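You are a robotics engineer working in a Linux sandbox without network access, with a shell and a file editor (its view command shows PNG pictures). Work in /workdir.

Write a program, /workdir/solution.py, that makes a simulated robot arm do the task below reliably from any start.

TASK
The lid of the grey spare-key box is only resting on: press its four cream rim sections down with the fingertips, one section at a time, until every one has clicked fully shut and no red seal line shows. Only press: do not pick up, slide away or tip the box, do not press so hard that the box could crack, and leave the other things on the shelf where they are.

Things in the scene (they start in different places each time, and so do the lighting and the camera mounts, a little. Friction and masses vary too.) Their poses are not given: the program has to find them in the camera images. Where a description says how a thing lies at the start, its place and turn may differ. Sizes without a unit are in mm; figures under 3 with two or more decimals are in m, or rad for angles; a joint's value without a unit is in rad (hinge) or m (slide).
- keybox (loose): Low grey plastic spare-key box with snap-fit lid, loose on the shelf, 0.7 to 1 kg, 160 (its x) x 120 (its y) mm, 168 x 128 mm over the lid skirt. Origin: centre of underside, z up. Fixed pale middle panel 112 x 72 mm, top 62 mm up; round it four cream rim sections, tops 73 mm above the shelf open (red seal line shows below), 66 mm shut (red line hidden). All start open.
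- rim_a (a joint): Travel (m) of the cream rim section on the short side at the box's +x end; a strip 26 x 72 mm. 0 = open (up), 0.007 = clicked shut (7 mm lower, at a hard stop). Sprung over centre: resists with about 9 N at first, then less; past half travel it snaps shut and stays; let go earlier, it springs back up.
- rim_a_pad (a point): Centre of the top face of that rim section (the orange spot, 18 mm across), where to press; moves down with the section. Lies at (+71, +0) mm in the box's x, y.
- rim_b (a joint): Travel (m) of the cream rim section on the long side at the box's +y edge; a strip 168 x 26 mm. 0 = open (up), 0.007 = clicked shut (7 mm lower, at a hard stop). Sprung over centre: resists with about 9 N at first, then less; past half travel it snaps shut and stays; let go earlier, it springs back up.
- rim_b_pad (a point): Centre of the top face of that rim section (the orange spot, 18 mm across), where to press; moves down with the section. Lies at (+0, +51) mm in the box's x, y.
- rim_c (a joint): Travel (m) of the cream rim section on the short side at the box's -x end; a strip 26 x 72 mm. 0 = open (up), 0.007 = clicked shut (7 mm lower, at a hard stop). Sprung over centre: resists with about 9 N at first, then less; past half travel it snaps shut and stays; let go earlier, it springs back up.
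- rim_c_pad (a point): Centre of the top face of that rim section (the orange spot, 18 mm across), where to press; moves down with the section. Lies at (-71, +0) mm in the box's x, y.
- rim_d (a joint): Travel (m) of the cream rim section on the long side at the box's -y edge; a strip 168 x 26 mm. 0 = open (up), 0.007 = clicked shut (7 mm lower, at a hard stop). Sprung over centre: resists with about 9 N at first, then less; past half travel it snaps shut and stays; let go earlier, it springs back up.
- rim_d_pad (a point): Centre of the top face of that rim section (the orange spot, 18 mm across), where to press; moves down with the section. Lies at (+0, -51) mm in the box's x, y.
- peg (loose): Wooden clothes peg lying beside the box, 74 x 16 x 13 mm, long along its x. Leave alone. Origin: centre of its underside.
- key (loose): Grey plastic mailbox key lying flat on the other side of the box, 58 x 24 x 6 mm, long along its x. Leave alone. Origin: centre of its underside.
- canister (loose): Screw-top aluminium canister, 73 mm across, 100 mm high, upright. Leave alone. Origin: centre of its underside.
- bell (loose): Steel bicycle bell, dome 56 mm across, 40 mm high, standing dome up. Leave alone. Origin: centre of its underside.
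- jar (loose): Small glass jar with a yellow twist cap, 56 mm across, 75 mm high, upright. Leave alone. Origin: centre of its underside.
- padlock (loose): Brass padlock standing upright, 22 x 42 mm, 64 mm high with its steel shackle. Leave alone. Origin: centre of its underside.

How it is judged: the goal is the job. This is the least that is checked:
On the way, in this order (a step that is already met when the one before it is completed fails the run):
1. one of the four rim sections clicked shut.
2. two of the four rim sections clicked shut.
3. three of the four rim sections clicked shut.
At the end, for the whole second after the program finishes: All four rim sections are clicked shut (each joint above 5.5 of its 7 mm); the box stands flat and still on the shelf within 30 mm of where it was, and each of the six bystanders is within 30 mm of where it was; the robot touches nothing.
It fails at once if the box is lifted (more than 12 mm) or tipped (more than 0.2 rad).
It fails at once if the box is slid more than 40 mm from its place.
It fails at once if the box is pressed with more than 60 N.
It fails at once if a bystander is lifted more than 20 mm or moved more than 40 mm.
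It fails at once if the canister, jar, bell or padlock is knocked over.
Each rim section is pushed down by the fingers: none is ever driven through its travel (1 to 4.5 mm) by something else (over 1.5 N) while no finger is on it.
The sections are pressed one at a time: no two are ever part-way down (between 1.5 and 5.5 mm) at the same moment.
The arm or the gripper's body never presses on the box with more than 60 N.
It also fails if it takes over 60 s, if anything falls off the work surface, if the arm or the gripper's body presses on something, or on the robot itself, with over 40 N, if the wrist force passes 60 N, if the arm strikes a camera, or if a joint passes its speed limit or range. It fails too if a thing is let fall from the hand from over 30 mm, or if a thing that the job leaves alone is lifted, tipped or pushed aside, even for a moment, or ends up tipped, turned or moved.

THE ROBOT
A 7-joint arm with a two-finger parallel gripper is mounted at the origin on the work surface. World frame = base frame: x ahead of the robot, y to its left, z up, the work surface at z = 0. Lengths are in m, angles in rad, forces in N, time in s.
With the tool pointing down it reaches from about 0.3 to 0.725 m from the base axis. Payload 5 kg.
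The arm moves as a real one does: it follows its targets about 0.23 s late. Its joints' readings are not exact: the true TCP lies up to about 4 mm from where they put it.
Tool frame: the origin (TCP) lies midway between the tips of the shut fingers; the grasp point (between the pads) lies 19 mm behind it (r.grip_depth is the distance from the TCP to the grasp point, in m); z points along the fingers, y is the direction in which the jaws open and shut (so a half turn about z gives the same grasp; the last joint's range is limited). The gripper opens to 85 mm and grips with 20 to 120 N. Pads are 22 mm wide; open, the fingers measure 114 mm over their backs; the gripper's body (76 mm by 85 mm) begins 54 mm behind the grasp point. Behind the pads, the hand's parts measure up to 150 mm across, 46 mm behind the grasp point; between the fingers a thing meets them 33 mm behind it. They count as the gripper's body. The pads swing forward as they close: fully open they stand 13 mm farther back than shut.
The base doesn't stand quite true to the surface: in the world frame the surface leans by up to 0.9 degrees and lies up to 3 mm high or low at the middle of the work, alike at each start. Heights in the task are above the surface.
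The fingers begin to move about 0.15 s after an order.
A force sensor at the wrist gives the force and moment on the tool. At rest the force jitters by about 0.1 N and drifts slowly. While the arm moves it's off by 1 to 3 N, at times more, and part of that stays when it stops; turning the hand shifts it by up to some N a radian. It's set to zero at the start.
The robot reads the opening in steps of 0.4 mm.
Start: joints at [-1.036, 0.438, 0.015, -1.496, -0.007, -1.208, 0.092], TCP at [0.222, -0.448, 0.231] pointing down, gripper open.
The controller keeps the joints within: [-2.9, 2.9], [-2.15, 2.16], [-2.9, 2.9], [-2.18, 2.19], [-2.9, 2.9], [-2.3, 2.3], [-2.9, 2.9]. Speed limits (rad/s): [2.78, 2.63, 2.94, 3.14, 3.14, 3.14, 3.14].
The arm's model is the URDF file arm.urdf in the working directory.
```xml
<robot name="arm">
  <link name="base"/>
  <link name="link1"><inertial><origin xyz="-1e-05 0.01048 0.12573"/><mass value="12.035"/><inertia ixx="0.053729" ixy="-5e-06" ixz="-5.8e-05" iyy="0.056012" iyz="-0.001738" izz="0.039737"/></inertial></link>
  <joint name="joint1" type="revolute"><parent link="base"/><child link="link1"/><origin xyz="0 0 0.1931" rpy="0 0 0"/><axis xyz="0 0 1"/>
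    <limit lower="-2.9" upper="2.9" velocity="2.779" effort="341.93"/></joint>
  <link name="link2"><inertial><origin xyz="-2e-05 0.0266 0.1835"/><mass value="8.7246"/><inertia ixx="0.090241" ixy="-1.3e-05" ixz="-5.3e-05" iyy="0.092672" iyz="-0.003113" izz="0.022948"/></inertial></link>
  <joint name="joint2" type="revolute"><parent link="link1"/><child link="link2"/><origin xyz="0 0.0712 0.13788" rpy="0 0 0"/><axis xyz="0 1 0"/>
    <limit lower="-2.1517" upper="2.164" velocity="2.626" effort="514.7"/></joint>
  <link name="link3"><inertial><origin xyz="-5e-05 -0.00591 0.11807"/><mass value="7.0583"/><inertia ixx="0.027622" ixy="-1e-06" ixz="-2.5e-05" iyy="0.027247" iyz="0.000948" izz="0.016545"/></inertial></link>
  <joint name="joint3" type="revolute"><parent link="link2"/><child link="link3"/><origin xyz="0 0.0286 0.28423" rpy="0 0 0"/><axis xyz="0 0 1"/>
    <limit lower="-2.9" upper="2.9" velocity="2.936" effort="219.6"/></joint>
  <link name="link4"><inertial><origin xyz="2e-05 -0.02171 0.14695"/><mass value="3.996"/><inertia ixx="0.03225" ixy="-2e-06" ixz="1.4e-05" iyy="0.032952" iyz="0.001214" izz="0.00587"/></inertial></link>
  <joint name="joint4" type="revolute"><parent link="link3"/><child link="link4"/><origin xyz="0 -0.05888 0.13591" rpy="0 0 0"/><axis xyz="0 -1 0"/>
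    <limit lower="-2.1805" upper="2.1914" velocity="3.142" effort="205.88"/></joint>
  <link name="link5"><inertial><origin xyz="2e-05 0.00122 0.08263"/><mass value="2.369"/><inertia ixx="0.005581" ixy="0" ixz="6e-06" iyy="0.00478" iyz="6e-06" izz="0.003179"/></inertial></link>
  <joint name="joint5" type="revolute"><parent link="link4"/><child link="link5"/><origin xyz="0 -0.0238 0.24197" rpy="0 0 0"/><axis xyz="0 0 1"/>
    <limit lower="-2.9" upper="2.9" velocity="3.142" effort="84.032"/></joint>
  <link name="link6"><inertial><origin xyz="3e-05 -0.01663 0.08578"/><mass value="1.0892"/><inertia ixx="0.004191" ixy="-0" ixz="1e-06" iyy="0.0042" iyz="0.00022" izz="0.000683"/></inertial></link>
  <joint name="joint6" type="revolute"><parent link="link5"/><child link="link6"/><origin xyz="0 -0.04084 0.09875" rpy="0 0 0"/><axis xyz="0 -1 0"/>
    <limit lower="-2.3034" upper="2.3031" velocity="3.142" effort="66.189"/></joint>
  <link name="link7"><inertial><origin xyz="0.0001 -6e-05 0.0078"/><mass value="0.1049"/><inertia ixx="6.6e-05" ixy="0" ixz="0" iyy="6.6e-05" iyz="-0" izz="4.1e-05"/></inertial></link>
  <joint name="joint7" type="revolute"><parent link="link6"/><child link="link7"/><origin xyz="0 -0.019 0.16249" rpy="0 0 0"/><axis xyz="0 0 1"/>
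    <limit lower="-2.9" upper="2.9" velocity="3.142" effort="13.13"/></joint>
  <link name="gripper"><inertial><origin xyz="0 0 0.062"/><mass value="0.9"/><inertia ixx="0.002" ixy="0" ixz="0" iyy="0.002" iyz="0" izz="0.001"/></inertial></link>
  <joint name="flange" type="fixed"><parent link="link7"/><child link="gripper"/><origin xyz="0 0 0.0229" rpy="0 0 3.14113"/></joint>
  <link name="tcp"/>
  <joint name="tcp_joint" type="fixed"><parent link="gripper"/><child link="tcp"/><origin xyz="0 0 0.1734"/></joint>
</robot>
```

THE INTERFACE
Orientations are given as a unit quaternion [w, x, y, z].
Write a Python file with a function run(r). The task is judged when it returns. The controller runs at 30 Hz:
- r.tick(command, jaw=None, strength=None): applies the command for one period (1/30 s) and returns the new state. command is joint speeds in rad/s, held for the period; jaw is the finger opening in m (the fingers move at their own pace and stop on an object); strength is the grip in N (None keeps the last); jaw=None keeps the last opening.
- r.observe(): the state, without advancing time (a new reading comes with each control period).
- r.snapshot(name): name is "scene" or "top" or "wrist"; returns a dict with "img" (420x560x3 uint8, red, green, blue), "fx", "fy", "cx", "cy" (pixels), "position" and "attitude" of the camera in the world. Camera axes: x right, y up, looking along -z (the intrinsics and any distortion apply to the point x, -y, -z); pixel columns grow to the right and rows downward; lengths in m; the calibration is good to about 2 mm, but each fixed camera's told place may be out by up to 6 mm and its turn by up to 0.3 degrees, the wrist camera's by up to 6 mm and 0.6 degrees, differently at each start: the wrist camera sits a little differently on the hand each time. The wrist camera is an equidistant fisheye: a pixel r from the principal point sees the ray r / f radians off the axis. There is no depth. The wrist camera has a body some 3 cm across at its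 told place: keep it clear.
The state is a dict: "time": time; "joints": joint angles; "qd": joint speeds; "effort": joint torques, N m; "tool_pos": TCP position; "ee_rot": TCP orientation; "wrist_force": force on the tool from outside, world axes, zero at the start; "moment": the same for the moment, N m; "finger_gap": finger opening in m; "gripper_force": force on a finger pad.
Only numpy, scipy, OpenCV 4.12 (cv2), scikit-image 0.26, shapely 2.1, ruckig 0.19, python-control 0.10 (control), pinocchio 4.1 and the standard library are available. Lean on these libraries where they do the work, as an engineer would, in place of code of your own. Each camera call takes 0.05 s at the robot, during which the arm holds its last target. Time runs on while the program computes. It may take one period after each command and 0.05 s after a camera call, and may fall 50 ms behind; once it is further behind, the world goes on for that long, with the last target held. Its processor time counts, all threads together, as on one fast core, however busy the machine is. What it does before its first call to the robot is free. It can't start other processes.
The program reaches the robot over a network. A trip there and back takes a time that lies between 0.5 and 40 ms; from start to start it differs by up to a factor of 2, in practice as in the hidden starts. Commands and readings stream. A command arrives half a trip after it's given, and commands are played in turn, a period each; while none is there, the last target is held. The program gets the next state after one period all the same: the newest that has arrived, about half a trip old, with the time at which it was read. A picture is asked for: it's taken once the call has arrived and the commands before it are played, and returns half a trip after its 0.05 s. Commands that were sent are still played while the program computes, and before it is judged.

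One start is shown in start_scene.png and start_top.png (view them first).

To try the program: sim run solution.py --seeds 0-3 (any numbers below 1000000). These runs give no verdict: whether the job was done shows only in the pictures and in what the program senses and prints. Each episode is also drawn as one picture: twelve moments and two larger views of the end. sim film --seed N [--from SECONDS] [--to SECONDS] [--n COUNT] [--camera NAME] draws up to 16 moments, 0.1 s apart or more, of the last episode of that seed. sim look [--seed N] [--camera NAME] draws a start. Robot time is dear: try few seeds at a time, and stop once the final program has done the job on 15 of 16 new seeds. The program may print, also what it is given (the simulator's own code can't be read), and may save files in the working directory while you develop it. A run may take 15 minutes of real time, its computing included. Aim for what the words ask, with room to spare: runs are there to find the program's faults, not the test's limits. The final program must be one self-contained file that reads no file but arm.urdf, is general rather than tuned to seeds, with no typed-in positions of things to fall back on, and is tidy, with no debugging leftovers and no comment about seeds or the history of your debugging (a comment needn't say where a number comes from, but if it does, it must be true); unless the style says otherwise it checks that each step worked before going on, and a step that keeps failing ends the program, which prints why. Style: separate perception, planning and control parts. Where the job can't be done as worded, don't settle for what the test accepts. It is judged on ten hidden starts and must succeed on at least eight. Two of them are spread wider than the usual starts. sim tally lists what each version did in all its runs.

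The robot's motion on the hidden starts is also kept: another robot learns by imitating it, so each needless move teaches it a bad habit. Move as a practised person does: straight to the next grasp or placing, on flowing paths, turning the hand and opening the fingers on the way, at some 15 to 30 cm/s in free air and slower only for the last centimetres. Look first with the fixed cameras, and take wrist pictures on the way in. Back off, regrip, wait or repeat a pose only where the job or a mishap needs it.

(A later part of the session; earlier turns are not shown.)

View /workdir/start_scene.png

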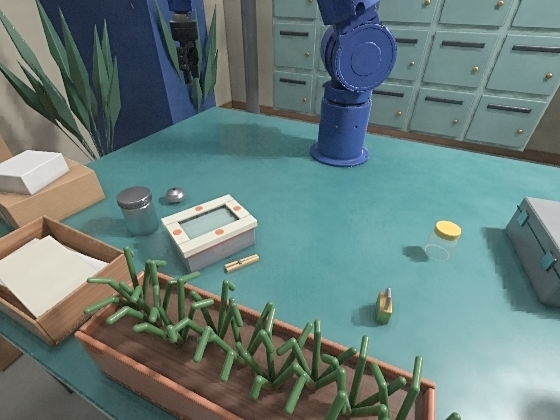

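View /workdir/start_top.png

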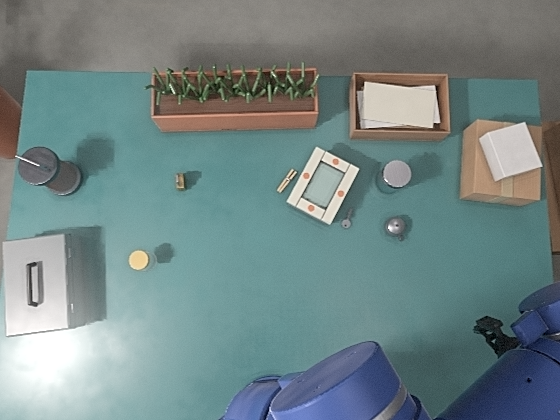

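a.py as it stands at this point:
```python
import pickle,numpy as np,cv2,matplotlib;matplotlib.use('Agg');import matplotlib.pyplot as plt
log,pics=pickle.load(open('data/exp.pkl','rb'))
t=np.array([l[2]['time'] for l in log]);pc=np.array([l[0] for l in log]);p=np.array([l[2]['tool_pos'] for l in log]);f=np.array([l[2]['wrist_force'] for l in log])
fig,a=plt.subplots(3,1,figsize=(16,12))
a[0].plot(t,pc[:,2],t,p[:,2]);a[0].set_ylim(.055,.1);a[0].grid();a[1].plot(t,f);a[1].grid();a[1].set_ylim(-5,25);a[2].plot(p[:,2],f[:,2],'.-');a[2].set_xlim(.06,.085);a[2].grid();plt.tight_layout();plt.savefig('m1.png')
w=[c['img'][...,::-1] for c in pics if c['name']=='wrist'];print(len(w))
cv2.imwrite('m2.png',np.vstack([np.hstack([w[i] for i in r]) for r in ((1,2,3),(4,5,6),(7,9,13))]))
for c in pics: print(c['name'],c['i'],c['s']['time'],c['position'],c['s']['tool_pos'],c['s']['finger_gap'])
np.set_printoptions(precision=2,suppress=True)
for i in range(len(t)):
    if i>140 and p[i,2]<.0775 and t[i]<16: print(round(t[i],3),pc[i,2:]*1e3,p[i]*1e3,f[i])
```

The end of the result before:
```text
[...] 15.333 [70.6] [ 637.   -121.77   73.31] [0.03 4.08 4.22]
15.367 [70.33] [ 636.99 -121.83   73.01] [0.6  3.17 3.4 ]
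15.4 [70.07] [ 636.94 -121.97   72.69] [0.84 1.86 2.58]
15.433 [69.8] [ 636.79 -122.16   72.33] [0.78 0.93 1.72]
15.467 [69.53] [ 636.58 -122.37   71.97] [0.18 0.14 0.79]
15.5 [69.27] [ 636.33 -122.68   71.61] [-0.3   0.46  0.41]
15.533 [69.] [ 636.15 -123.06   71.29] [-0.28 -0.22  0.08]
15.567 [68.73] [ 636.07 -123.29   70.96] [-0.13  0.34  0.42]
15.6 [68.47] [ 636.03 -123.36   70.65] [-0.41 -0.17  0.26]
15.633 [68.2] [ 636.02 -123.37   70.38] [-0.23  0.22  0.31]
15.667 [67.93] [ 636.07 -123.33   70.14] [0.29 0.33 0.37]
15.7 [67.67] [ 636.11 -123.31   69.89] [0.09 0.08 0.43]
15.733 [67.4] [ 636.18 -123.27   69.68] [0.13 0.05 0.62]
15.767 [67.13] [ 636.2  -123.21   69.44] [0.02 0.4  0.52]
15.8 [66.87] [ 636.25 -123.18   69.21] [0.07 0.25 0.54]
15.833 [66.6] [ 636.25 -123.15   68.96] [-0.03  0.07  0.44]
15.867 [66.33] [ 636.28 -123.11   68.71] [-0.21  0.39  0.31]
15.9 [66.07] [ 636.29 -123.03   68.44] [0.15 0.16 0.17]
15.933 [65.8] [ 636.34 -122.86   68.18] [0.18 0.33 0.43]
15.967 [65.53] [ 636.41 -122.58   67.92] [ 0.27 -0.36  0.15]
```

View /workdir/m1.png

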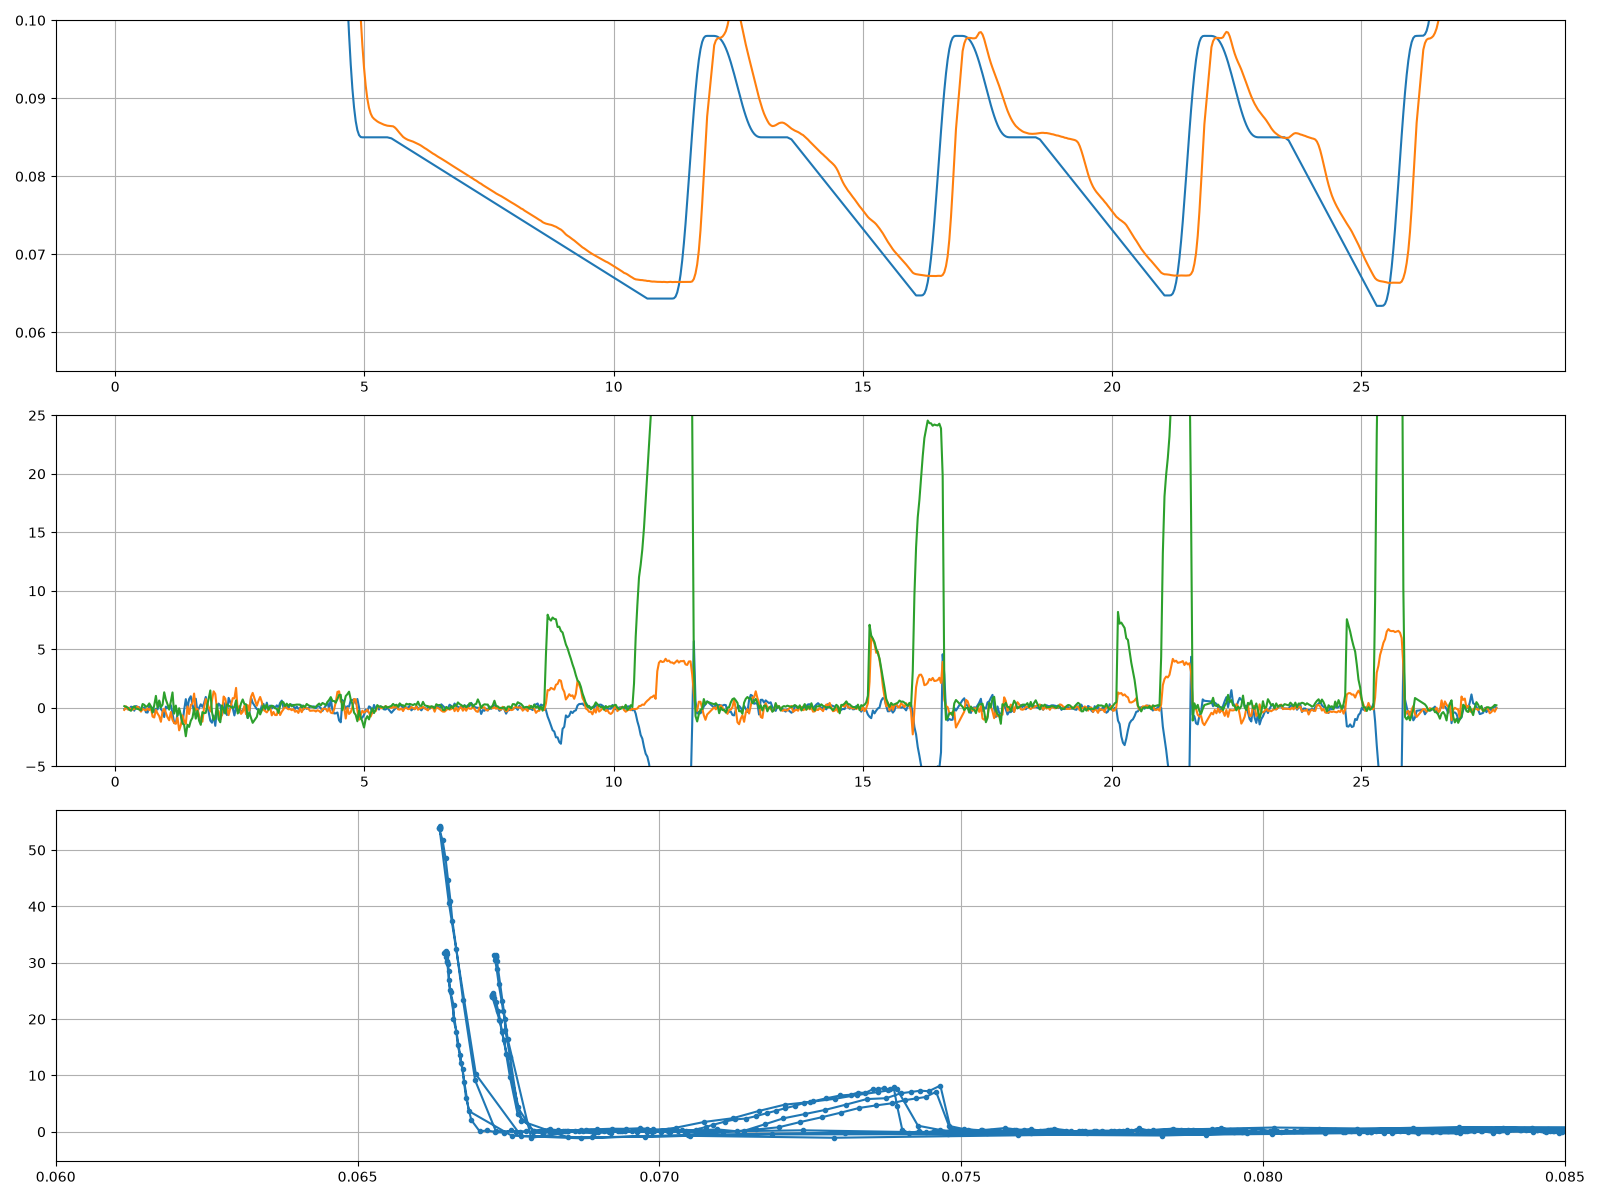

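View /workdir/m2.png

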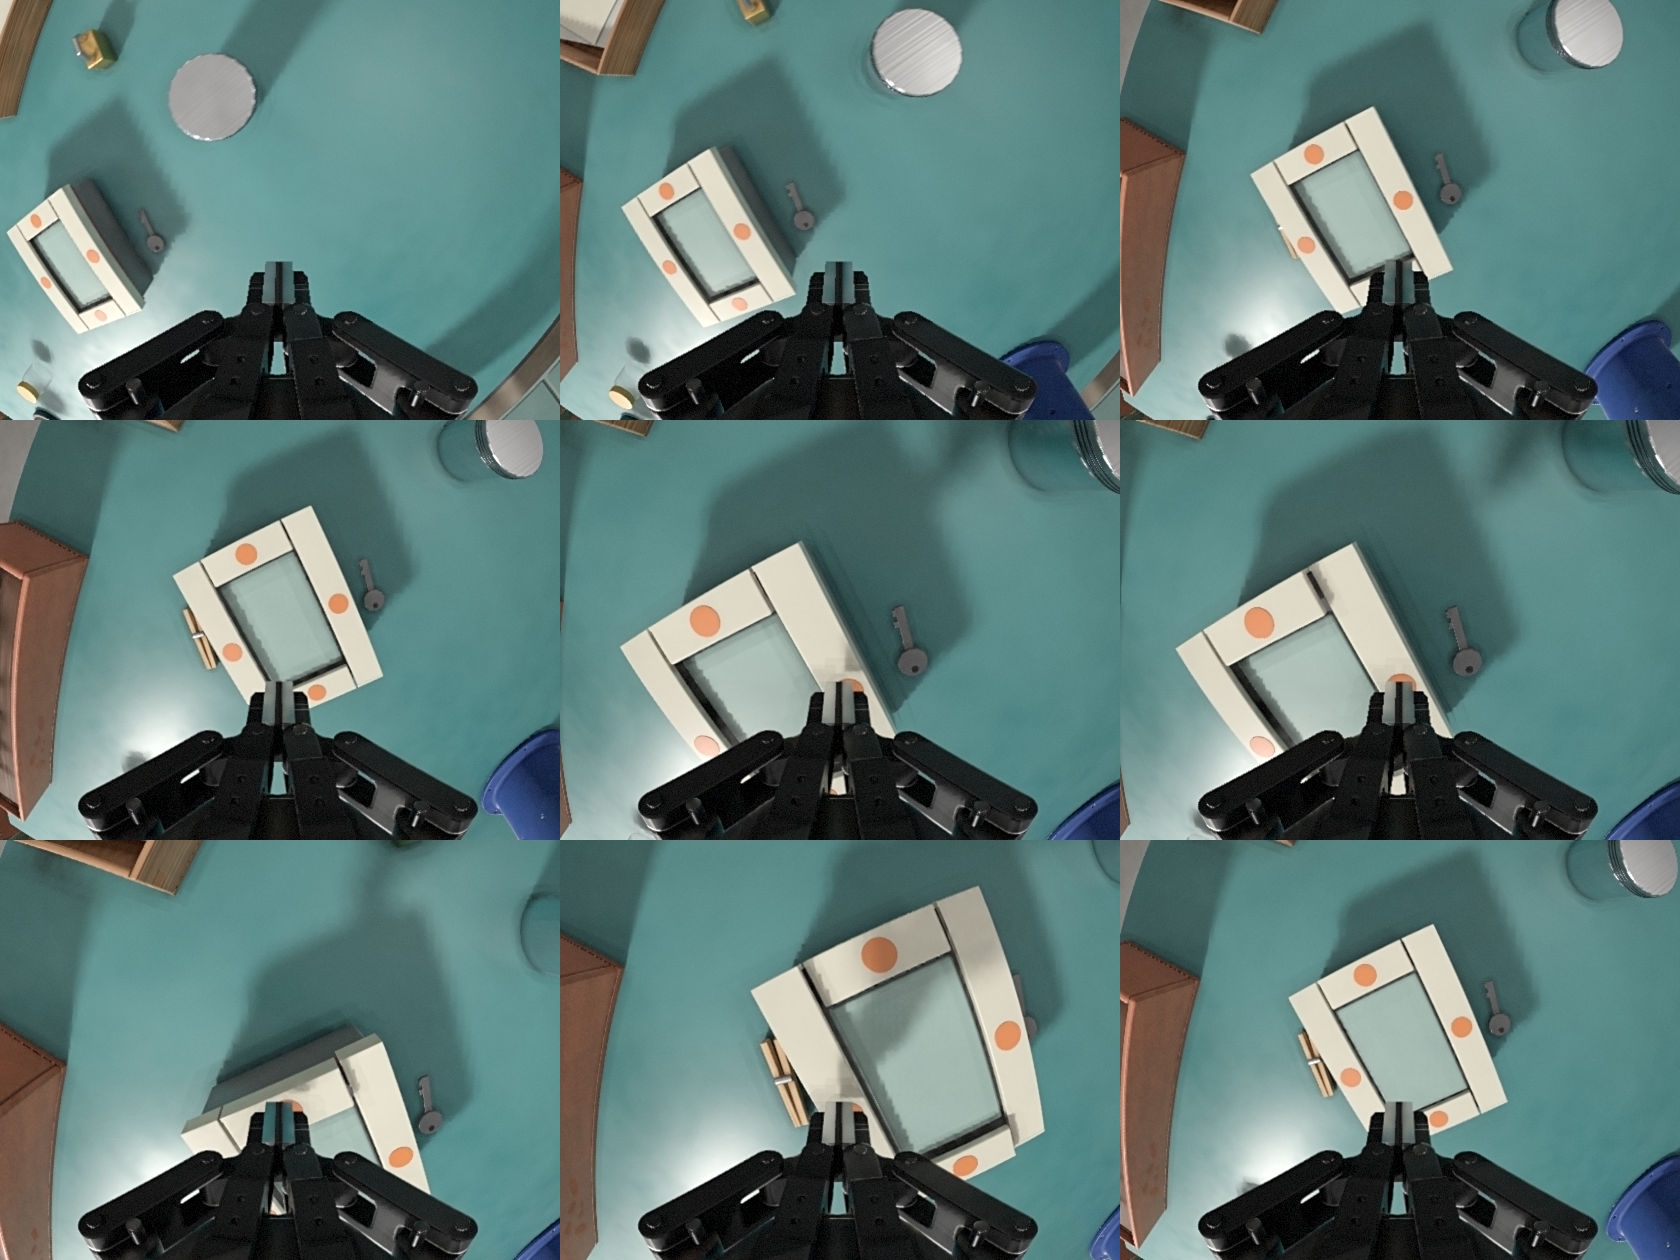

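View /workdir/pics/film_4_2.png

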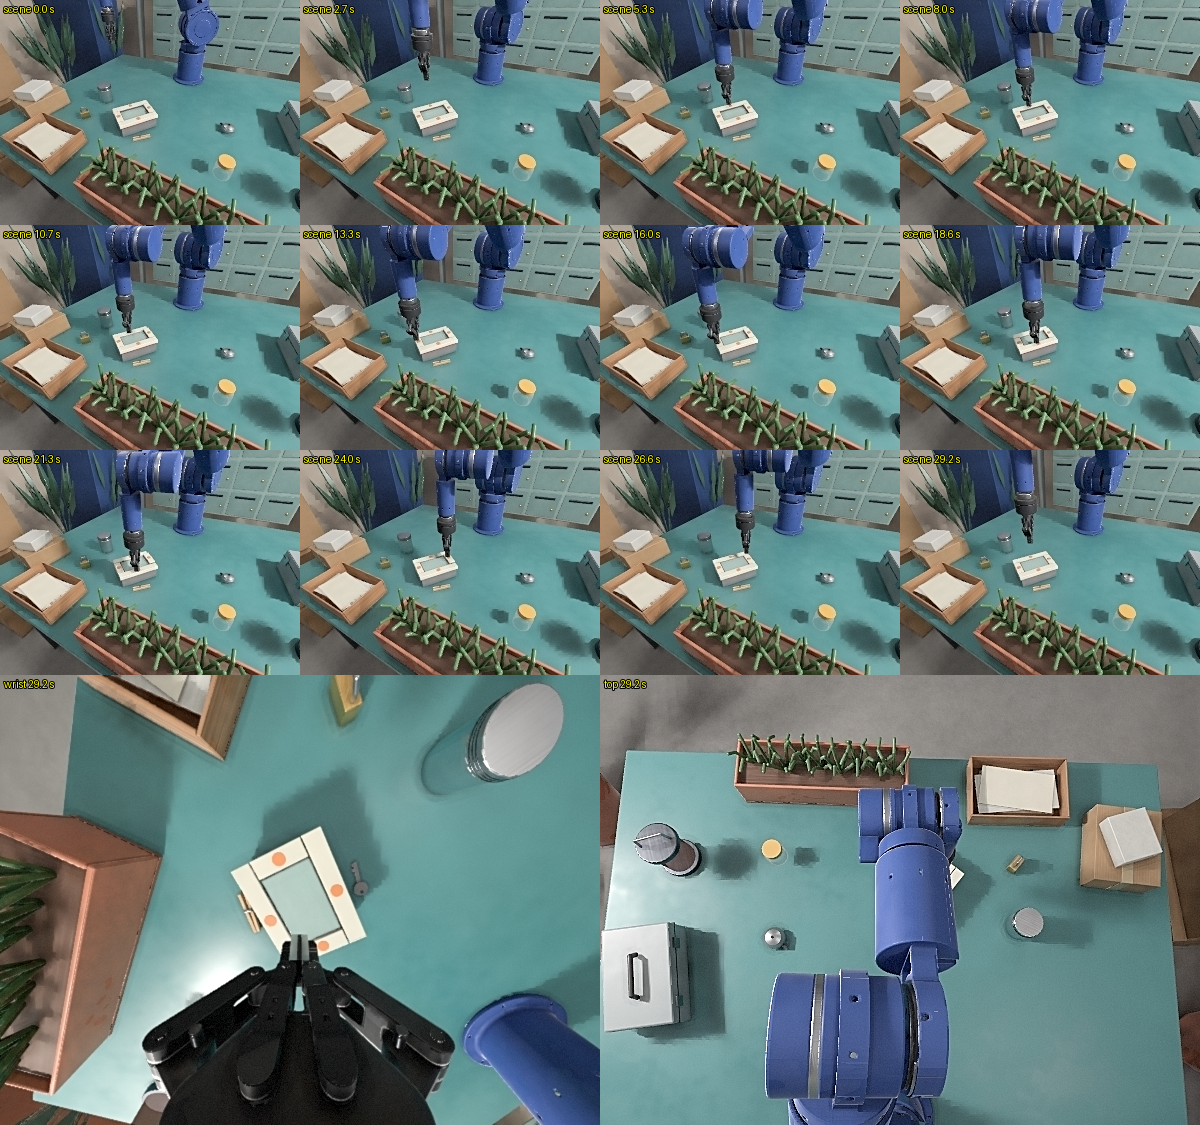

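```bash
cd /workdir; for s in 3 4 5 6 7 8; do sim look --seed $s --camera wrist; done; cat > a.py <<'E'
import pickle,numpy as np,cv2,glob
log,pics=pickle.load(open('data/exp.pkl','rb'))
w=[c['img'][...,::-1] for c in pics if c['name']=='wrist']
up=lambda a,k:cv2.resize(a,None,fx=k,fy=k,interpolation=cv2.INTER_CUBIC)
top=np.hstack([up(w[i][245:325,230:330],4) for i in (1,3,5,13)])
L=[cv2.imread(f'pics/look_{i}.png') for i in range(19,25)]+[w[0],cv2.imread('pics/look_9.png')]
cv2.imwrite('m1.png',np.vstack([top]+[np.hstack([up(l[240:340,80:480],2) for l in L[i:i+2]]) for i in (0,2,4,6)]))
E
python3 a.py
```

View /workdir/m1.png

```text
picture: /workdir/pics/look_19.png
picture: /workdir/pics/look_20.png
picture: /workdir/pics/look_21.png
picture: /workdir/pics/look_22.png
picture: /workdir/pics/look_23.png
picture: /workdir/pics/look_24.png
```

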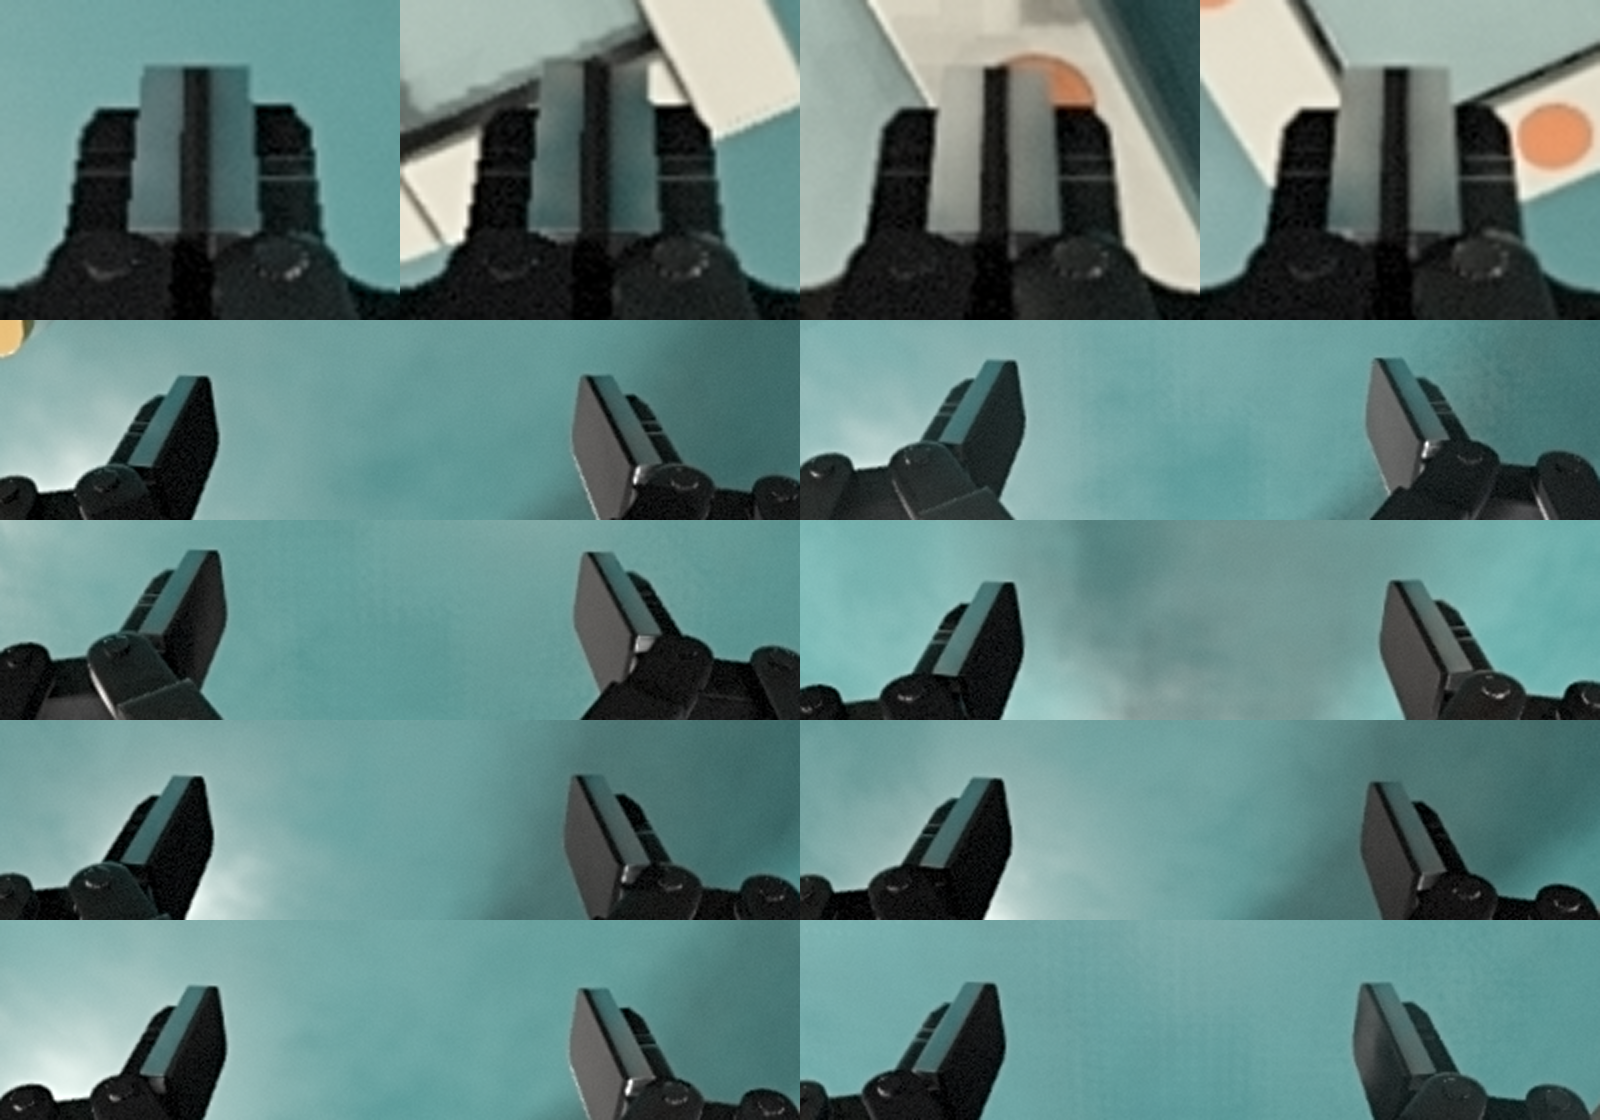

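```bash
cd /workdir; cat > solution.py <<'E'
"""Click the four rim sections of the key box shut, one at a time, with the shut fingertips.

Perception finds the box from its four orange spots, planning lays flowing paths from spot to
spot, and control follows them and feels each click with the wrist force sensor.
"""
from collections import deque
from dataclasses import dataclass, replace
from itertools import combinations

import cv2
import numpy as np
import pinocchio as pin
import ruckig
from scipy.interpolate import BPoly
from scipy.optimize import least_squares
from scipy.spatial.transform import Rotation

DT = 1 / 30
UP = np.array([0.0, 0.0, 1.0])

# The box: its spots in order round the rim. It looks the same after a half turn.
SPOTS = np.array([[0.071, 0, 0], [0, 0.051, 0], [-0.071, 0, 0], [0, -0.051, 0]])
SPOT_RADIUS = 0.009
RIM_HEIGHT = 0.073
RIM_TRAVEL = 0.007

# The hand.
PAD_HALF_WIDTH = 0.011
PAD_SETBACK = 0.013      # how far the open pads stand behind the TCP
GRIP = 40.0


class TaskError(Exception):
    """A step failed and the job cannot go on."""


# ---------------------------------------------------------------------------- perception

def rotation_matrix(wxyz):
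    return Rotation.from_quat(np.roll(wxyz, -1)).as_matrix()


class View:
    """A picture with its camera model; the camera's axes here are x right, y down, z ahead."""

    def __init__(self, robot, name, mount_offset=np.zeros(3)):
        shot = robot.snapshot(name)
        self.image = shot["img"]
        self.fisheye = name == "wrist"
        self.focal = np.array([shot["fx"], shot["fy"]])
        self.principal = np.array([shot["cx"], shot["cy"]])
        self.axes = rotation_matrix(shot["attitude"]) * [1, -1, -1]
        self.position = shot["position"] + self.axes @ mount_offset

    def rays(self, pixels):
        """Unit world directions seen by the pixels (n x 2)."""
        xy = (pixels - self.principal) / self.focal
        radius = np.maximum(np.linalg.norm(xy, axis=1, keepdims=True), 1e-9)
        angle = radius if self.fisheye else np.arctan(radius)
        return np.hstack([xy / radius * np.sin(angle), np.cos(angle)]) @ self.axes.T

    def on_plane(self, rays, height):
        """Where the rays meet a level plane."""
        return self.position + rays * (height - self.position[2]) / np.minimum(rays[:, 2:], -1e-3)


@dataclass(frozen=True)
class Box:
    centre: np.ndarray   # middle of the open rim's top
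    yaw: float

    def spots(self):
        return self.centre + Rotation.from_euler("z", self.yaw).apply(SPOTS)


def find_spots(view, height):
    """Points on the level plane where whole, spot-sized orange discs lie on cream."""
    red, green = (view.image[..., channel].astype(np.float32) for channel in (0, 1))
    redness = (red - green) / (red + 20)
    count, labels, stats, _ = cv2.connectedComponentsWithStats(
        ((redness > 0.09) & (red > 90)).astype(np.uint8))
    found = []
    for label in range(1, count):
        left, top, width, tall, area = stats[label]
        if not 12 <= area <= 2000 or min(left, top) < 2:
            continue
        window = np.s_[top - 2:top + tall + 2, left - 2:left + width + 2]
        patch, blob = redness[window], labels[window] == label
        surround = np.median(patch[~blob])
        if abs(surround) > 0.08:
            continue
        rows, columns = np.nonzero(blob & (patch > (surround + np.percentile(patch[blob], 90)) / 2))
        if len(rows) < 8:
            continue
        pixels = np.column_stack([columns + left - 2, rows + top - 2])
        points = view.on_plane(view.rays(pixels), height)
        minor, major = 2 * np.sqrt(np.abs(np.linalg.eigvalsh(np.cov(points[:, :2].T))))
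        if 0.7 * SPOT_RADIUS < minor and major < 1.4 * SPOT_RADIUS and major < 1.35 * minor:
            found.append(points.mean(axis=0))
    return np.array(found).reshape(-1, 3)


def match_spots(box, points, tolerance):
    """The point nearest each of the box's spots, by spot index, where one lies within tolerance."""
    if len(points) == 0:
        return {}
    distances = np.linalg.norm(box.spots()[:, None, :2] - points[None, :, :2], axis=2)
    return {i: points[row.argmin()] for i, row in enumerate(distances) if row.min() < tolerance}


def search_box(view):
    """The box whose pattern best explains three or four spots in a view, or None."""
    points = find_spots(view, RIM_HEIGHT)
    best, best_cost = None, np.inf
    for first, second in combinations(points, 2):
        direction = np.arctan2(first[1] - second[1], first[0] - second[0])
        for yaw in (direction, direction + np.pi / 2):
            box = Box((first + second) / 2, yaw)
            matches = match_spots(box, points, 0.006)
            if len(matches) < 3:
                continue
            spots = box.spots()
            cost = 4 - len(matches) + sum(np.linalg.norm(spots[i] - p) for i, p in matches.items())
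            if cost < best_cost:
                best, best_cost = box, cost
    return best


def refine_box(box, view):
    """The box fitted to the spots in a close view, or None if too few of them show."""
    matches = match_spots(box, find_spots(view, box.centre[2]), 0.025)
    if len(matches) < 2:
        return None
    indices = list(matches)
    rays = np.array(list(matches.values())) - view.position
    spot_error = 0.0005
    prior_error = np.array([0.006, 0.006, 0.003, 0.02])

    def moved(change):
        return Box(box.centre + change[:3], box.yaw + change[3])

    def residuals(change):
        trial = moved(change)
        misses = view.on_plane(rays, trial.centre[2]) - trial.spots()[indices]
        return np.concatenate([misses[:, :2].ravel() / spot_error, change / prior_error])

    fit = least_squares(residuals, np.zeros(4), x_scale=prior_error, method="lm")
    return moved(fit.x) if np.abs(fit.fun[:-4]).max() * spot_error < 0.003 else None


def wrist_mount_offset(view, state):
    """The wrist camera's true place less its told place, in its own axes, or None.

    It is resected from the inner corners of the two open pads, which are dark on the shelf.
    """
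    tool = rotation_matrix(state["ee_rot"])
    camera_side = np.sign(tool[:, 0] @ (view.position - state["tool_pos"]))
    green = cv2.blur(view.image[..., 1], (2, 2), anchor=(0, 0))
    reach = 32
    lhs, rhs = [], []
    for side in (-1, 1):
        corner = state["tool_pos"] + tool @ [camera_side * PAD_HALF_WIDTH,
                                             side * state["finger_gap"] / 2, -PAD_SETBACK]
        x, y, z = view.axes.T @ (corner - view.position)
        radius = np.hypot(x, y)
        expected = view.principal + view.focal * [x, y] * np.arctan2(radius, z) / radius
        left, top = np.round(expected).astype(int) - reach
        patch = green[top:top + 2 * reach, left:left + 2 * reach]
        dark = patch < 0.6 * np.median(patch[:reach // 2])
        count, labels, stats, _ = cv2.connectedComponentsWithStats(dark.astype(np.uint8))
        if count < 2:
            return None
        rows, columns = np.nonzero(labels == 1 + stats[1:, cv2.CC_STAT_AREA].argmax())
        tip = np.argmin(rows + 0.6 * np.sign(x) * columns)
        ray = view.rays(np.array([[left + columns[tip] + 0.5, top + rows[tip] + 0.5]]))[0]
        across = np.eye(3) - np.outer(ray, ray)
        lhs.append(across)
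        rhs.append(across @ (corner - view.position))
    offset = np.linalg.lstsq(np.vstack(lhs), np.concatenate(rhs), rcond=None)[0]
    return view.axes.T @ offset if np.linalg.norm(offset) < 0.013 else None


def section_drops(box, before, after):
    """How far each section has sunk between two slanting views of a fixed camera, where seen."""
    old, new = (match_spots(box, find_spots(view, RIM_HEIGHT), 0.03) for view in (before, after))
    drops = {}
    for i in old.keys() & new.keys():
        ray = new[i] - after.position
        drops[i] = ray[2] * ((new[i] - old[i])[:2] @ ray[:2]) / (ray[:2] @ ray[:2])
    return drops


class Eyes:
    """Keeps the estimate of the box up to date from the three cameras."""

    def __init__(self, robot):
        self.robot = robot
        top = View(robot, "top")
        self.first_scene = View(robot, "scene")
        self.mount_offset = wrist_mount_offset(View(robot, "wrist"), robot.observe())
        if self.mount_offset is None:
            print("The fingertips were not made out: using the wrist camera's told place.")
            self.mount_offset = np.zeros(3)
        self.box = search_box(top) or search_box(self.first_scene)
        if self.box is None:
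            raise TaskError("neither fixed camera shows the box's orange spots")

    def look_closely(self):
        """Refine the box from a wrist picture; returns whether that worked."""
        box = refine_box(self.box, View(self.robot, "wrist", self.mount_offset))
        self.box = box or self.box
        return box is not None

    def open_sections(self):
        """The sections that the scene camera shows still standing up."""
        drops = section_drops(self.box, self.first_scene, View(self.robot, "scene"))
        return [i for i, drop in sorted(drops.items()) if drop < RIM_TRAVEL / 2]


# ---------------------------------------------------------------------------- planning

TRAVEL_SPEED = 0.28
PRESS_SPEED = 0.02
FIRST_CLEARANCE = 0.007   # where the slow stroke begins above a rim that has only been seen
CLEARANCE = 0.004         # the same once the rim's height has been felt
HOP_RISE = 0.032
RETREAT_RISE = 0.06


def press_order(box, start):
    """Once round the rim, beginning with the spot nearest the hand."""
    first, second = np.argsort(np.linalg.norm(box.spots() - start, axis=1))[:2]
    turn = 1 if (second - first) % 4 == 1 else -1
    return [int(first + turn * k) % 4 for k in range(4)]


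def timed_curve(control_points, end_speed, acceleration):
    """One setpoint per period along a Bezier curve, from rest to the given speed."""
    curve = BPoly(np.array(control_points)[:, None, :], [0, 1])
    knots = np.linspace(0, 1, 300)
    length = np.append(0, np.cumsum(np.linalg.norm(np.diff(curve(knots), axis=0), axis=1)))
    request = ruckig.InputParameter(1)
    request.current_position = [0.0]
    request.target_position = [length[-1]]
    request.target_velocity = [end_speed]
    request.max_velocity = [TRAVEL_SPEED]
    request.max_acceleration = [acceleration]
    request.max_jerk = [8 * acceleration]
    profile = ruckig.Trajectory(1)
    ruckig.Ruckig(1).calculate(request, profile)
    times = np.linspace(0, profile.duration, int(np.ceil(profile.duration / DT)) + 1)[1:]
    return curve(np.interp([profile.at_time(t)[0][0] for t in times], length, knots))


def approach_path(start, goal):
    """Stays high over the other things and curves down on to the goal from above."""
    overhead = np.append(goal[:2], max(start[2] - 0.02, goal[2] + 0.12))
    midway = np.append((start[:2] + goal[:2]) / 2, max(start[2], overhead[2]))
    return timed_curve([start, midway, overhead, goal], PRESS_SPEED, 0.45)


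def hop_path(start, goal):
    """An arch that leaves one section and comes down on the next vertically."""
    height = max(start[2], goal[2] + HOP_RISE)
    points = [start, np.append(start[:2], height), np.append(goal[:2], height), goal]
    return timed_curve(points, PRESS_SPEED, 0.6)


def retreat_path(start):
    return timed_curve([start, start + RETREAT_RISE * UP], 0.0, 0.6)


def bend_path(path, goal):
    """The rest of a path, eased over so that it ends at a corrected goal."""
    share = np.linspace(0, 1, len(path) + 1)[1:, None]
    return path + (goal - path[-1]) * share ** 2 * (3 - 2 * share)


# ---------------------------------------------------------------------------- control

STROKE = 0.0063           # just short of the hard stop: the section snaps the last of the way
SNAPPED_DEPTH = 0.0047    # a fingertip this deep and unloaded shows that the section has snapped
CREEP_SPEED = 0.004
TOUCH_FORCE = 3.5
FREE_FORCE = 2.5
STOP_FORCE = 18.0         # twice a section's resistance
COLLISION_FORCE = 25.0
LAG_TICKS = 12


class Arm:
    """Streams TCP setpoints, with the fingers shut and pointing down at their starting turn."""

    def __init__(self, robot, model):
        self.robot = robot
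        self.model, self.data, self.tcp = model, model.createData(), model.getFrameId("tcp")
        self.state = robot.observe()
        self.joints = np.array(self.state["joints"])
        self.posture = self.joints.copy()
        pose = self._pose(self.joints)
        self.setpoint = pose.translation.copy()
        heading = np.arctan2(pose.rotation[1, 0], pose.rotation[0, 0])
        self.attitude = Rotation.from_euler("xz", [np.pi, heading]).as_matrix()
        self.recent_forces = deque([self.state["wrist_force"]], maxlen=9)

    @property
    def height(self):
        return self.state["tool_pos"][2]

    def resting_force(self):
        """What the force sensor has lately read, to serve as its zero."""
        return np.median(self.recent_forces, axis=0)

    def _pose(self, joints):
        pin.framesForwardKinematics(self.model, self.data, joints)
        return self.data.oMf[self.tcp]

    def _solve(self, position):
        joints = self.joints.copy()
        joints[2] += 0.1 * (self.posture[2] - joints[2])   # the spare freedom keeps the elbow up
        for _ in range(3):
            pose = self._pose(joints)
            error = np.append(position - pose.translation, pin.log3(self.attitude @ pose.rotation.T))
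            jacobian = pin.computeFrameJacobian(self.model, self.data, joints, self.tcp,
                                                pin.LOCAL_WORLD_ALIGNED)
            joints += jacobian.T @ np.linalg.solve(jacobian @ jacobian.T + 1e-5 * np.eye(6), error)
        return joints

    def step(self, position):
        joints = self._solve(position)
        speeds = (joints - self.joints) / DT
        if (np.any(np.abs(speeds) > 0.8 * self.model.velocityLimit)
                or np.any(joints < self.model.lowerPositionLimit + 0.03)
                or np.any(joints > self.model.upperPositionLimit - 0.03)):
            raise TaskError(f"the arm cannot reach {np.round(position, 3)}")
        self.state = self.robot.tick(speeds, jaw=0.0, strength=GRIP)
        self.joints, self.setpoint = joints, np.array(position)
        self.recent_forces.append(self.state["wrist_force"])

    def follow(self, path):
        for position in path:
            self.step(position)

    def descend_along(self, path):
        """Follow a path that should be free, and give up if the hand meets something."""
        for position in path:
            self.step(position)
            if np.linalg.norm(self.state["wrist_force"]) > COLLISION_FORCE:
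                raise TaskError("the hand met something on its way to the rim")

    def retreat(self):
        """Lift clear of the box and let the lagging arm arrive."""
        self.follow(retreat_path(self.setpoint))
        self.follow([self.setpoint] * LAG_TICKS)


@dataclass(frozen=True)
class Section:
    top: float            # TCP height at which the fingertips meet the open section
    felt: bool = False    # whether that height was felt rather than expected
    shut: bool = False


def press(arm, section):
    """Push one section down from just above it, and return what was learnt about it.

    The arm lags and the stop is stiff, so the stroke is measured out from the touch instead of
    being ended by force. A click is resistance followed by none while the fingertips go on down.
    """
    expected = section
    zero = arm.resting_force()[2]
    waited = 0
    for _ in range(round(4.0 / DT)):
        force = arm.state["wrist_force"][2] - zero
        depth = section.top - arm.height
        if force > STOP_FORCE:
            return replace(section, shut=section.felt and depth > STROKE)
        if section.felt:
            if force < FREE_FORCE and depth > SNAPPED_DEPTH:
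                return replace(section, shut=True)
            if force < FREE_FORCE and depth < 0.0015:
                section = expected   # too brief for the section's spring
        elif force > TOUCH_FORCE and depth > -0.010:
            section, waited = Section(arm.height + PRESS_SPEED * DT / 2, felt=True), 0
        elif depth < -0.004:
            zero = arm.resting_force()[2]
        if depth > RIM_TRAVEL + 0.002:
            break

        floor = section.top - STROKE
        if not section.felt:   # never more than a stroke ahead of a touch that may come now
            floor = max(floor, min(arm.height - STROKE, section.top - STROKE / 2))
        gap = floor - arm.setpoint[2]
        if gap > -1e-5:
            waited += 1
        move = -CREEP_SPEED * DT if waited > LAG_TICKS else np.clip(gap, -PRESS_SPEED * DT, 0.001)
        arm.step(arm.setpoint + move * UP)
    return section


# ---------------------------------------------------------------------------- the job

ATTEMPTS = 3
LOOK_TICKS = (21, 12)     # periods before the approach ends: the wrist picture, and a second chance


def above(box, index, height):
    return np.append(box.spots()[index, :2], height)


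def approach(arm, eyes, index):
    """Sweep in to just above the first spot, correcting the aim from the wrist on the way."""
    def goal():
        return eyes.box.spots()[index] + FIRST_CLEARANCE * UP

    path = approach_path(arm.setpoint, goal())
    for ticks in LOOK_TICKS:
        arm.descend_along(path[:-ticks])
        path = path[-ticks:]
        if eyes.look_closely():
            path = bend_path(path, goal())
            break
    else:
        print("The wrist camera did not make out the spots: going by the fixed camera.")
    if arm.state["finger_gap"] > 0.003:
        raise TaskError("the fingers did not shut")
    arm.descend_along(path)


def hop(arm, eyes, index, section):
    arm.follow(hop_path(arm.setpoint, above(eyes.box, index, section.top + CLEARANCE)))


def shut_section(arm, eyes, index, section):
    """Press the section under the fingertips, again if need be, until its click is felt."""
    for attempt in range(ATTEMPTS):
        if attempt:
            print(f"No click from section {index + 1}: pressing it again.")
            hop(arm, eyes, index, section)
        section = press(arm, section)
        if section.shut:
            return section
    raise TaskError(f"section {index + 1} did not click in {ATTEMPTS} presses")


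def shut_lid(arm, eyes):
    first, *others = press_order(eyes.box, arm.setpoint)
    approach(arm, eyes, first)
    last = shut_section(arm, eyes, first, Section(eyes.box.centre[2]))
    sections = {first: last}
    for index in others:
        hop(arm, eyes, index, last)
        last = sections[index] = shut_section(arm, eyes, index, Section(last.top))

    for attempt in range(ATTEMPTS):
        arm.retreat()
        standing = eyes.open_sections()
        if not standing:
            return
        if attempt < ATTEMPTS - 1:
            for index in standing:
                print(f"Section {index + 1} still looks open: pressing it again.")
                hop(arm, eyes, index, sections[index])
                shut_section(arm, eyes, index, replace(sections[index], shut=False))
    raise TaskError(f"sections {[index + 1 for index in standing]} still look open")


def run(r):
    arm = Arm(r, pin.buildModelFromUrdf("arm.urdf"))
    try:
        shut_lid(arm, Eyes(r))
        print("All four rim sections clicked shut.")
    except TaskError as error:
        print(f"Stopped: {error}.")
        if arm.setpoint[2] < RIM_HEIGHT + HOP_RISE:
            arm.retreat()
E
cat > off.py <<'E'
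import pickle,numpy as np,time,cv2,glob,solution as S
np.set_printoptions(precision=1,suppress=True)
log,pics=pickle.load(open('data/exp.pkl','rb'))
class R:
    def __init__(s,c):s.c=c
    def snapshot(s,n):return s.c
V=lambda c,o=np.zeros(3):S.View(R(c),c['name'],o)
for c in pics[:2]:
    t=time.time();b=S.search_box(V(c));print(c['name'],b.centre*1e3,b.yaw,len(S.find_spots(V(c),.073)),time.time()-t)
box=S.search_box(V(pics[0]))
o=S.wrist_mount_offset(V(pics[2]),pics[2]['s']);print('off',o*1e3)
for c in pics[3:]:
    if c['name']=='wrist':
        t=time.time();b=S.refine_box(box,V(c,o));t=time.time()-t
        print(c['i'],len(S.match_spots(box,S.find_spots(V(c,o),.073),.025)),b and (b.centre*1e3,round(b.yaw,3)),round(t,3))
    if c['name']=='scene': print('  drops',{k:round(v*1e3,1) for k,v in S.section_drops(box,V(pics[1]),V(c)).items()})
for i in [9]+list(range(19,25)):
    c=dict(pics[2]);c['img']=cv2.imread(f'pics/look_{i}.png')[...,::-1].copy();o=S.wrist_mount_offset(V(c),c['s']);print(i,None if o is None else o*1e3)
for f in glob.glob('data/p*'):
    d=pickle.load(open(f,'rb'))
    for n in('top','scene'):
        d[n]['name']=n;b=S.search_box(V(d[n]));print(n,b.centre*1e3,b.yaw%np.pi)
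for i in range(10,19):
    c=dict(pics[0]);c['img']=cv2.imread(f'pics/look_{i}.png')[...,::-1].copy();print(i,len(S.find_spots(V(c),.073)),S.search_box(V(c)))
E
python3 off.py
```

```text
top [579.6 -78.9  73. ] -0.6520750167428028 5 0.12118816375732422
scene [573.2 -74.2  73. ] 2.4911067859664007 5 0.03645944595336914
off [-0.3 -5.6  2.6]
50 4 (array([577.9, -78.4,  72.1]), np.float64(-0.657)) 0.007
62 4 (array([576.4, -77.2,  72.4]), np.float64(-0.659)) 0.009
75 3 (array([574.9, -76.1,  72. ]), np.float64(-0.658)) 0.009
108 4 (array([573.9, -75.8,  71.4]), np.float64(-0.658)) 0.01
153 2 (array([574.7, -77.4,  71.9]), np.float64(-0.664)) 0.007
344 2 (array([574.8, -77.4,  72.2]), np.float64(-0.664)) 0.006
  drops {0: np.float64(-0.5), 1: np.float64(0.2), 2: np.float64(-0.4), 3: np.float64(7.0)}
389 1 None 0.003
489 1 None 0.004
  drops {0: np.float64(6.3), 1: np.float64(0.4), 2: np.float64(-0.4), 3: np.float64(7.0)}
534 3 (array([575.2, -75.8,  70.7]), np.float64(-0.647)) 0.007
634 3 (array([575.1, -75.9,  70.8]), np.float64(-0.646)) 0.007
  drops {0: np.float64(6.1), 1: np.float64(6.7), 2: np.float64(-0.4)}
679 3 (array([573.4, -77. ,  64.3]), np.float64(-0.661)) 0.009
757 3 (array([573.5, -77. ,  64.7]), np.float64(-0.662)) 0.007
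  drops {0: np.float64(6.5), 1: np.float64(6.5), 2: np.float64(6.8), 3: np.float64(6.4)}
  drops {0: np.float64(6.5), 1: np.float64(7.0), 2: np.float64(7.2), 3: np.float64(7.6)}
802 4 (array([574.1, -76.1,  64.8]), np.float64(-0.659)) 0.007
9 [ 4.8 -4.2  5.1]
19 [ 0.2 -1.9  7.1]
20 [0.4 0.7 0.9]
21 [-0.8  3.   3.2]
22 [-1.  -3.1  8.1]
23 [ 2.1 -2.2  5.5]
24 [ 2.9 -3.5  4.9]
top [488.7 180.3  73. ] 1.0391812929047657
scene [496.5 171.7  73. ] 1.053281264765097
top [553.1  58.9  73. ] 0.7169837485892647
scene [537.9  53.4  73. ] 0.7223912626375419
10 4 Box(centre=array([0.5, 0.2, 0.1]), yaw=np.float64(1.0852316123473842))
11 5 Box(centre=array([ 0.6, -0.1,  0.1]), yaw=np.float64(-0.6520750167428028))
12 6 Box(centre=array([ 0.6, -0.1,  0.1]), yaw=np.float64(-1.3870548901566517))
13 4 Box(centre=array([ 0.6, -0.1,  0.1]), yaw=np.float64(0.4950665001722805))
14 5 Box(centre=array([0.5, 0.1, 0.1]), yaw=np.float64(2.9651002747487514))
15 7 Box(centre=array([0.6, 0.1, 0.1]), yaw=np.float64(0.31109878201747765))
16 7 Box(centre=array([0.6, 0.1, 0.1]), yaw=np.float64(0.1531727005614787))
17 4 Box(centre=array([0.5, 0.1, 0.1]), yaw=np.float64(2.0723886274368004))
18 4 Box(centre=array([0.5, 0.1, 0.1]), yaw=np.float64(-0.7525924547532671))
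```

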